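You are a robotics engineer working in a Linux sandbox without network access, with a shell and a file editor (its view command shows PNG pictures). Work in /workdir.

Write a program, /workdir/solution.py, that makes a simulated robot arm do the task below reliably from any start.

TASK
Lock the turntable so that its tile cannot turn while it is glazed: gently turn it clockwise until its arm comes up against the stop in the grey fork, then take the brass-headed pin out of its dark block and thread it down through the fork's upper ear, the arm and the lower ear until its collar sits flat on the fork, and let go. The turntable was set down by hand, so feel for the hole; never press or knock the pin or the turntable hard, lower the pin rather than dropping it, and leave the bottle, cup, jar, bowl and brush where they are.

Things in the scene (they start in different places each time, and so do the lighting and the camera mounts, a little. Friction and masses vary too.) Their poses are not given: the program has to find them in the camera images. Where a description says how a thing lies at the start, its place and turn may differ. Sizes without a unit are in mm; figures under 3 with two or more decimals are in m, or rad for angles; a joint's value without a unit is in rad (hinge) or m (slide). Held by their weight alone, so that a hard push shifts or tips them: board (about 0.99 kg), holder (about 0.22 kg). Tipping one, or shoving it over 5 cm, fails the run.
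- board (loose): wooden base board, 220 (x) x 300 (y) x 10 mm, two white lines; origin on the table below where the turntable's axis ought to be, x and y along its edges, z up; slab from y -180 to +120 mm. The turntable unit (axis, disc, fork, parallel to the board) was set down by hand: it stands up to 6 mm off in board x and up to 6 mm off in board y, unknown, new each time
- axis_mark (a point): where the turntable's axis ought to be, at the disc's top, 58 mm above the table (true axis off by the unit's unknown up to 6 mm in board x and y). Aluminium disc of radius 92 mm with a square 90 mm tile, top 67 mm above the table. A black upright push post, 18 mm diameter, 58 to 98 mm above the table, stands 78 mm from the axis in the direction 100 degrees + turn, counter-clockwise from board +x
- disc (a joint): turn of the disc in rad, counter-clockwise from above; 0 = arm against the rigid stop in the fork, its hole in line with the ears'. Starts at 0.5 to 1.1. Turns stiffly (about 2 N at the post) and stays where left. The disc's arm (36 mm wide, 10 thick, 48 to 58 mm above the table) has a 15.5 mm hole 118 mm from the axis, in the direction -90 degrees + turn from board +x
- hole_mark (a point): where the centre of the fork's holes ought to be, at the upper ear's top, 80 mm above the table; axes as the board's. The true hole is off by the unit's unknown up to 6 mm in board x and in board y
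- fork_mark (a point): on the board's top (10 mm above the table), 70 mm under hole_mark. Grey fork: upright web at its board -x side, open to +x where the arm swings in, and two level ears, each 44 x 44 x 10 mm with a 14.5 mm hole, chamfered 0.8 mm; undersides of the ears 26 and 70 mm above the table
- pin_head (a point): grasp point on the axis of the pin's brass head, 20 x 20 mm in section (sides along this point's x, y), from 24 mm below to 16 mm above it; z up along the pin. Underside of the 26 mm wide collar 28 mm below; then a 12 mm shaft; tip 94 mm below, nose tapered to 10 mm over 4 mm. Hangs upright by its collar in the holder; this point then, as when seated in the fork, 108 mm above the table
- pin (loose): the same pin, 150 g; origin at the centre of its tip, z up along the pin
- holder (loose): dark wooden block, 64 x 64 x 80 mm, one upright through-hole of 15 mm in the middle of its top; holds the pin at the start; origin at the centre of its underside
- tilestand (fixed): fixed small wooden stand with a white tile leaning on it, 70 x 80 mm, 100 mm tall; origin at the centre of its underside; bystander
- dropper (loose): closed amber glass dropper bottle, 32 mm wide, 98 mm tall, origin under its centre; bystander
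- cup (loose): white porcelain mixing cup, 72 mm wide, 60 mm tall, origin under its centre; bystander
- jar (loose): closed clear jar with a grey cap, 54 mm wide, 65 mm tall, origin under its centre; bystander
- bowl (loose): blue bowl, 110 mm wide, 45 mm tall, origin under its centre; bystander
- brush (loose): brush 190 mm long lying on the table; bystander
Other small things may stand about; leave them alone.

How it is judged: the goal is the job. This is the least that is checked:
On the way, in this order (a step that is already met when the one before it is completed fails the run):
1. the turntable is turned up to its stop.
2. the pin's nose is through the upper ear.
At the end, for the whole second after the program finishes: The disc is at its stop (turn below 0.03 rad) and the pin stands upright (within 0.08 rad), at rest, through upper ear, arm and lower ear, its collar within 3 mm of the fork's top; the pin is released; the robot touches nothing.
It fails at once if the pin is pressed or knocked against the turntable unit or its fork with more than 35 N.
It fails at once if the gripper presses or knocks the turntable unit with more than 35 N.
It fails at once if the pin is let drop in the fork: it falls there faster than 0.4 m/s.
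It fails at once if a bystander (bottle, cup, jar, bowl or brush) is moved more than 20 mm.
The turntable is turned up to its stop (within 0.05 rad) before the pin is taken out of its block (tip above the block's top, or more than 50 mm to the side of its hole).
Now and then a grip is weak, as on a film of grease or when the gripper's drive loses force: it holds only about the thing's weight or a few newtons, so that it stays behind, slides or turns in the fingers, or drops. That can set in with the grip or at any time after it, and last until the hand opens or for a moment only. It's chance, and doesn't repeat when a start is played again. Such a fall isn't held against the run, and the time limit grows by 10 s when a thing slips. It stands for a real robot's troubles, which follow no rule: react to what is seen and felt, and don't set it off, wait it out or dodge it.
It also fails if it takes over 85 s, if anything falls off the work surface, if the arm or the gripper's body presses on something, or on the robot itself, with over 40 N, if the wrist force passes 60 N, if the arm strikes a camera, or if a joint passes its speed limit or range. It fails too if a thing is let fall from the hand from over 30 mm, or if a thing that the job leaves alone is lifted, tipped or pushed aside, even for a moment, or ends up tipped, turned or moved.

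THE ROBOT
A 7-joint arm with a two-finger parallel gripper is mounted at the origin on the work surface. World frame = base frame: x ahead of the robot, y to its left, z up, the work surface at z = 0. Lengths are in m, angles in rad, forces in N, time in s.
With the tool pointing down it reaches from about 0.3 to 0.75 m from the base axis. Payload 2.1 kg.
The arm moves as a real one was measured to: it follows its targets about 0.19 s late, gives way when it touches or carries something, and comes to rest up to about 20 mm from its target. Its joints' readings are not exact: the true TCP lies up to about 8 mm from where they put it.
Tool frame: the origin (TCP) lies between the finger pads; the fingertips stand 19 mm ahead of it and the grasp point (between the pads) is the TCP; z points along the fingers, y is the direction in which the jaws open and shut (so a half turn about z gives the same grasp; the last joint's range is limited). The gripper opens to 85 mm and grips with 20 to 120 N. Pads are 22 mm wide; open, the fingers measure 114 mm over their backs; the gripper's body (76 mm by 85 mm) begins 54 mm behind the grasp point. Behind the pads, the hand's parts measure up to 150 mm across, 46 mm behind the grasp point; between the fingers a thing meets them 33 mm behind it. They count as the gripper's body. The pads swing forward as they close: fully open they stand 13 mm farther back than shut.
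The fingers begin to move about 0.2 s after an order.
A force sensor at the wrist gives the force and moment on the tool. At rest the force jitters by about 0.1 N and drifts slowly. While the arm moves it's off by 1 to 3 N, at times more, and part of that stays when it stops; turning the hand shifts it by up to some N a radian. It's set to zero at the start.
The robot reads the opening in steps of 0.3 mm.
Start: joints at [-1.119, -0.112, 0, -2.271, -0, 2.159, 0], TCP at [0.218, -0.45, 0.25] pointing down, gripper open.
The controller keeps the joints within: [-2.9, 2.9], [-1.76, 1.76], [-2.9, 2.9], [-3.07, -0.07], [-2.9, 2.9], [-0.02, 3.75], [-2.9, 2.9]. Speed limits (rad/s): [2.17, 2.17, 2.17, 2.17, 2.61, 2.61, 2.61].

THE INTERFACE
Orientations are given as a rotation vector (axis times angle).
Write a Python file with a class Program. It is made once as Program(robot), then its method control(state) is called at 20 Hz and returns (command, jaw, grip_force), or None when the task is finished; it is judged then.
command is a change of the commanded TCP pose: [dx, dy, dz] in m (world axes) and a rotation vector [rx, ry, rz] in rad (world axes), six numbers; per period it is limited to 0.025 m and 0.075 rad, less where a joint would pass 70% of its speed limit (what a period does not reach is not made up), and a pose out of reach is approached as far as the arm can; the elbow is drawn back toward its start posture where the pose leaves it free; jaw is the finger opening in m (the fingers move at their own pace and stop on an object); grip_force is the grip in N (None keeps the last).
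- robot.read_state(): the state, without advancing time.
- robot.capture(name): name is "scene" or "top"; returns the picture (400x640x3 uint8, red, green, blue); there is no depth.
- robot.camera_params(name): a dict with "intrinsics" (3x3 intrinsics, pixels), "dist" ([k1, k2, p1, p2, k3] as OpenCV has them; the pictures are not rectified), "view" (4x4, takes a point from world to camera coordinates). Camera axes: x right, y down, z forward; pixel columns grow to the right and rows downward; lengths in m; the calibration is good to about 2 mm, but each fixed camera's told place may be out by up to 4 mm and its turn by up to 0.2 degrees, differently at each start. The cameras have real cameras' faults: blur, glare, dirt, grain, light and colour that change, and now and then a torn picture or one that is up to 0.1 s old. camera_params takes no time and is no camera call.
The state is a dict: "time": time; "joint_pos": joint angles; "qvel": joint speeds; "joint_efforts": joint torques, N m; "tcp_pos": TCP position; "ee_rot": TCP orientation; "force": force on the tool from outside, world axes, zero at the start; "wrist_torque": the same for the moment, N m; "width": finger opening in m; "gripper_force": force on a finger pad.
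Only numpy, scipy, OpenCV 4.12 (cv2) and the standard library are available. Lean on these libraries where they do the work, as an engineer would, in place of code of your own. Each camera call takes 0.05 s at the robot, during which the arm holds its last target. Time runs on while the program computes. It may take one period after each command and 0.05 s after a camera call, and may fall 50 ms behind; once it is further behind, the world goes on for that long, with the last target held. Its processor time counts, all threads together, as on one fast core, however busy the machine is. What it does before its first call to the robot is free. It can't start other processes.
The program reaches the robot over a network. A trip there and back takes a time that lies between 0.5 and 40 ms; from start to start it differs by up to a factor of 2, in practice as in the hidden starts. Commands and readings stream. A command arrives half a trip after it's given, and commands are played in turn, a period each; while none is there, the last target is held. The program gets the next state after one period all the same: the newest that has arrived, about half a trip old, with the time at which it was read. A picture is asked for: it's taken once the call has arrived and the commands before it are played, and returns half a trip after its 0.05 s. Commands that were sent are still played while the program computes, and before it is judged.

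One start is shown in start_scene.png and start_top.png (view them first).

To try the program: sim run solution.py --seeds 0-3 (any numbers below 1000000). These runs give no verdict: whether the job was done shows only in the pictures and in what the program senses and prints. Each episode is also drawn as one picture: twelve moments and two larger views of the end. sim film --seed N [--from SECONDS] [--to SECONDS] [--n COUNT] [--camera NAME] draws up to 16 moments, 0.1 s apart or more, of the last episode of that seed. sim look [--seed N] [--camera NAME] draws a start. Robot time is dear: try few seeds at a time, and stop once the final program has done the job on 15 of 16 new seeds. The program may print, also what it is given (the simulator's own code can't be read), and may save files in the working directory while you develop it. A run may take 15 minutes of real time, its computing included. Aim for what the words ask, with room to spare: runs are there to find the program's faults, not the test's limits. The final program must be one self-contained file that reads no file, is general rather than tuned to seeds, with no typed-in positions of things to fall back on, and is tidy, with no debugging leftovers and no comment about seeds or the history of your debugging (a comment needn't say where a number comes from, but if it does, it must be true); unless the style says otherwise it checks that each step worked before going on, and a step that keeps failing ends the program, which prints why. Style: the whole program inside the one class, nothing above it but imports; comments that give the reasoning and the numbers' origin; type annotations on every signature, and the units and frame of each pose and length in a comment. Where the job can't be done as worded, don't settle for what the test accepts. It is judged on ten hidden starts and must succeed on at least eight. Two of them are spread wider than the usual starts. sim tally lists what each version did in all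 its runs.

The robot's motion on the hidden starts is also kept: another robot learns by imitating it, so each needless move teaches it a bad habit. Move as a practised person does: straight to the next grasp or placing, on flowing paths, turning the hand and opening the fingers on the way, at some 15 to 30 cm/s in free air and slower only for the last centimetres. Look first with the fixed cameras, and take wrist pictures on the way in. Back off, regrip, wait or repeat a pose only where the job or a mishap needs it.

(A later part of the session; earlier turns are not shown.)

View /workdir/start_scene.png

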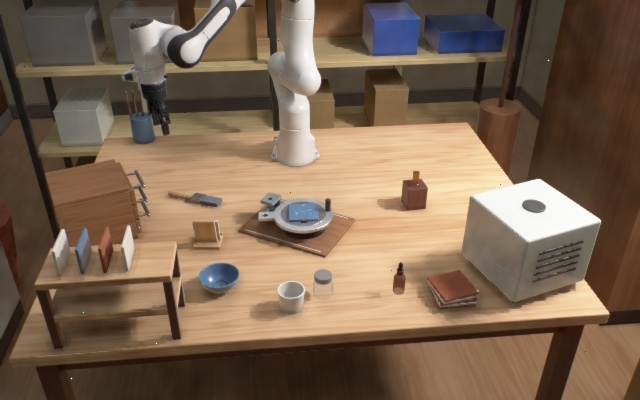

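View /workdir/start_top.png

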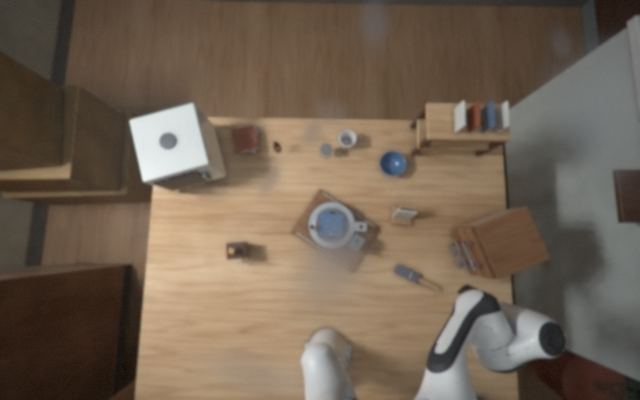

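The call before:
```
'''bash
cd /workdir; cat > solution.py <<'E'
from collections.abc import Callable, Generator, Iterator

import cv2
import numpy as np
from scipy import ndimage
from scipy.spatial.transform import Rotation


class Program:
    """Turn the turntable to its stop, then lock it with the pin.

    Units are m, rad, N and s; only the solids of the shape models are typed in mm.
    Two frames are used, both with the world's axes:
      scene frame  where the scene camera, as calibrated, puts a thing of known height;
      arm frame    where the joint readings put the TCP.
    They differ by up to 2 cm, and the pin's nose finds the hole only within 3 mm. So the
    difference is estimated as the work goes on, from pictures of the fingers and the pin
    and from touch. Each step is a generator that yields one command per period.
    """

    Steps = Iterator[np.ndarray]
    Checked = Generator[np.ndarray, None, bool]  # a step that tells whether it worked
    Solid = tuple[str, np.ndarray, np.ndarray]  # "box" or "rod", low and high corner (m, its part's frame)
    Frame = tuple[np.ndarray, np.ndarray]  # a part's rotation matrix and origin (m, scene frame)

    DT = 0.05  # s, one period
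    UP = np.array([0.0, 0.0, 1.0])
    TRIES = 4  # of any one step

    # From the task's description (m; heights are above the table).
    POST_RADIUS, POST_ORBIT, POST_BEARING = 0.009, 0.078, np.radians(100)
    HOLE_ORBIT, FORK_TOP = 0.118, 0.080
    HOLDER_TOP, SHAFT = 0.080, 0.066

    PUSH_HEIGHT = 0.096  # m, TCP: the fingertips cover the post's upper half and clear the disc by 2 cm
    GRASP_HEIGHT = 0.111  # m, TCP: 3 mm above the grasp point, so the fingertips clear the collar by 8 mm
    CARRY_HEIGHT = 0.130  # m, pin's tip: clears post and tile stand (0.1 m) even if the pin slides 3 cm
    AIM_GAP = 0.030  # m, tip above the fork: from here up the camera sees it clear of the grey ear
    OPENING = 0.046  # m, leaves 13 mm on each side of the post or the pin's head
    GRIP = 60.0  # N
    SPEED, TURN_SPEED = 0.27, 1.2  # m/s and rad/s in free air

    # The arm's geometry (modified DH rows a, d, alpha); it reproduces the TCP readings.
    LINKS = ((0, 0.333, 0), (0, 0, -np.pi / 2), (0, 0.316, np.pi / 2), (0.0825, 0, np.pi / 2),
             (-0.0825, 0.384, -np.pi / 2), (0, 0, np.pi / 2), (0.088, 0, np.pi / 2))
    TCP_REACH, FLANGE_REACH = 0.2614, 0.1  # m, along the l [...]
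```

```text
47503.pkl [ 0.53   0.121 -0.379  0.858 -0.008  0.004] [0.401 0.386 0.27 ] 0.08 [0.43 0.35] [0.86] 0.27
21753.pkl [ 0.641  0.096  0.312  0.997 -0.     0.001] [0.608 0.362 0.023] 1.48 [0.43 0.42] [0.17 0.72] 0.34
36252.pkl [0.586 0.021 0.013 0.63  0.004 0.004] [ 0.519 -0.371  0.125] 1.33 [0.47 0.44] [0.84] 0.25
34667.pkl [ 0.597  0.104 -0.104  0.793 -0.001  0.001] [0.566 0.416 1.453] 1.21 [0.45 0.43] [0.93] 0.25
76553.pkl [ 0.552 -0.04  -0.687  1.007 -0.002 -0.005] [ 0.538 -0.382  0.323] 0.43 [0.46 0.4 ] [0.79] 0.26
50161.pkl [ 0.498 -0.041 -0.026  0.754 -0.003  0.   ] [ 0.535 -0.415  0.011] 0.95 [0.49 0.45] [0.72] 0.25
14715.pkl [ 0.554 -0.092 -0.139  0.904  0.007  0.004] [0.452 0.264 1.334] 1.32 [0.5  0.42] [0.86] 0.25
13217.pkl [ 0.557  0.186 -0.15   0.504 -0.001  0.006] [ 0.547 -0.224  0.032] 0.56 [0.52 0.45] [1.] 0.26
32357.pkl [ 0.527  0.097  0.38   0.791  0.002 -0.   ] [0.555 0.45  1.068] 1.20 [0.46 0.45] [0.96] 0.34
42296.pkl [ 0.654 -0.013 -0.118  1.018  0.006  0.007] [0.536 0.232 0.131] 0.29 [0.45 0.38] [0.79] 0.28
05442.pkl [ 0.495 -0.051 -0.167  0.921  0.003 -0.002] [0.421 0.339 0.375] 0.89 [0.48 0.4 ] [0.89] 0.27
60647.pkl [ 0.589  0.002 -0.796  0.553 -0.002  0.005] [0.475 0.339 0.237] 0.24 [0.48 0.36] [0.69] 0.26
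63047.pkl [0.551 0.105 0.117 0.911 0.001 0.   ] [ 0.458  0.397 -0.027] 1.25 [0.45 0.4 ] [0.21 0.13 0.66] 0.34
16744.pkl [ 0.623  0.101  0.187  0.867 -0.002  0.007] [ 0.454 -0.248  1.422] 1.37 [0.46 0.42] [0.85] 0.29
```

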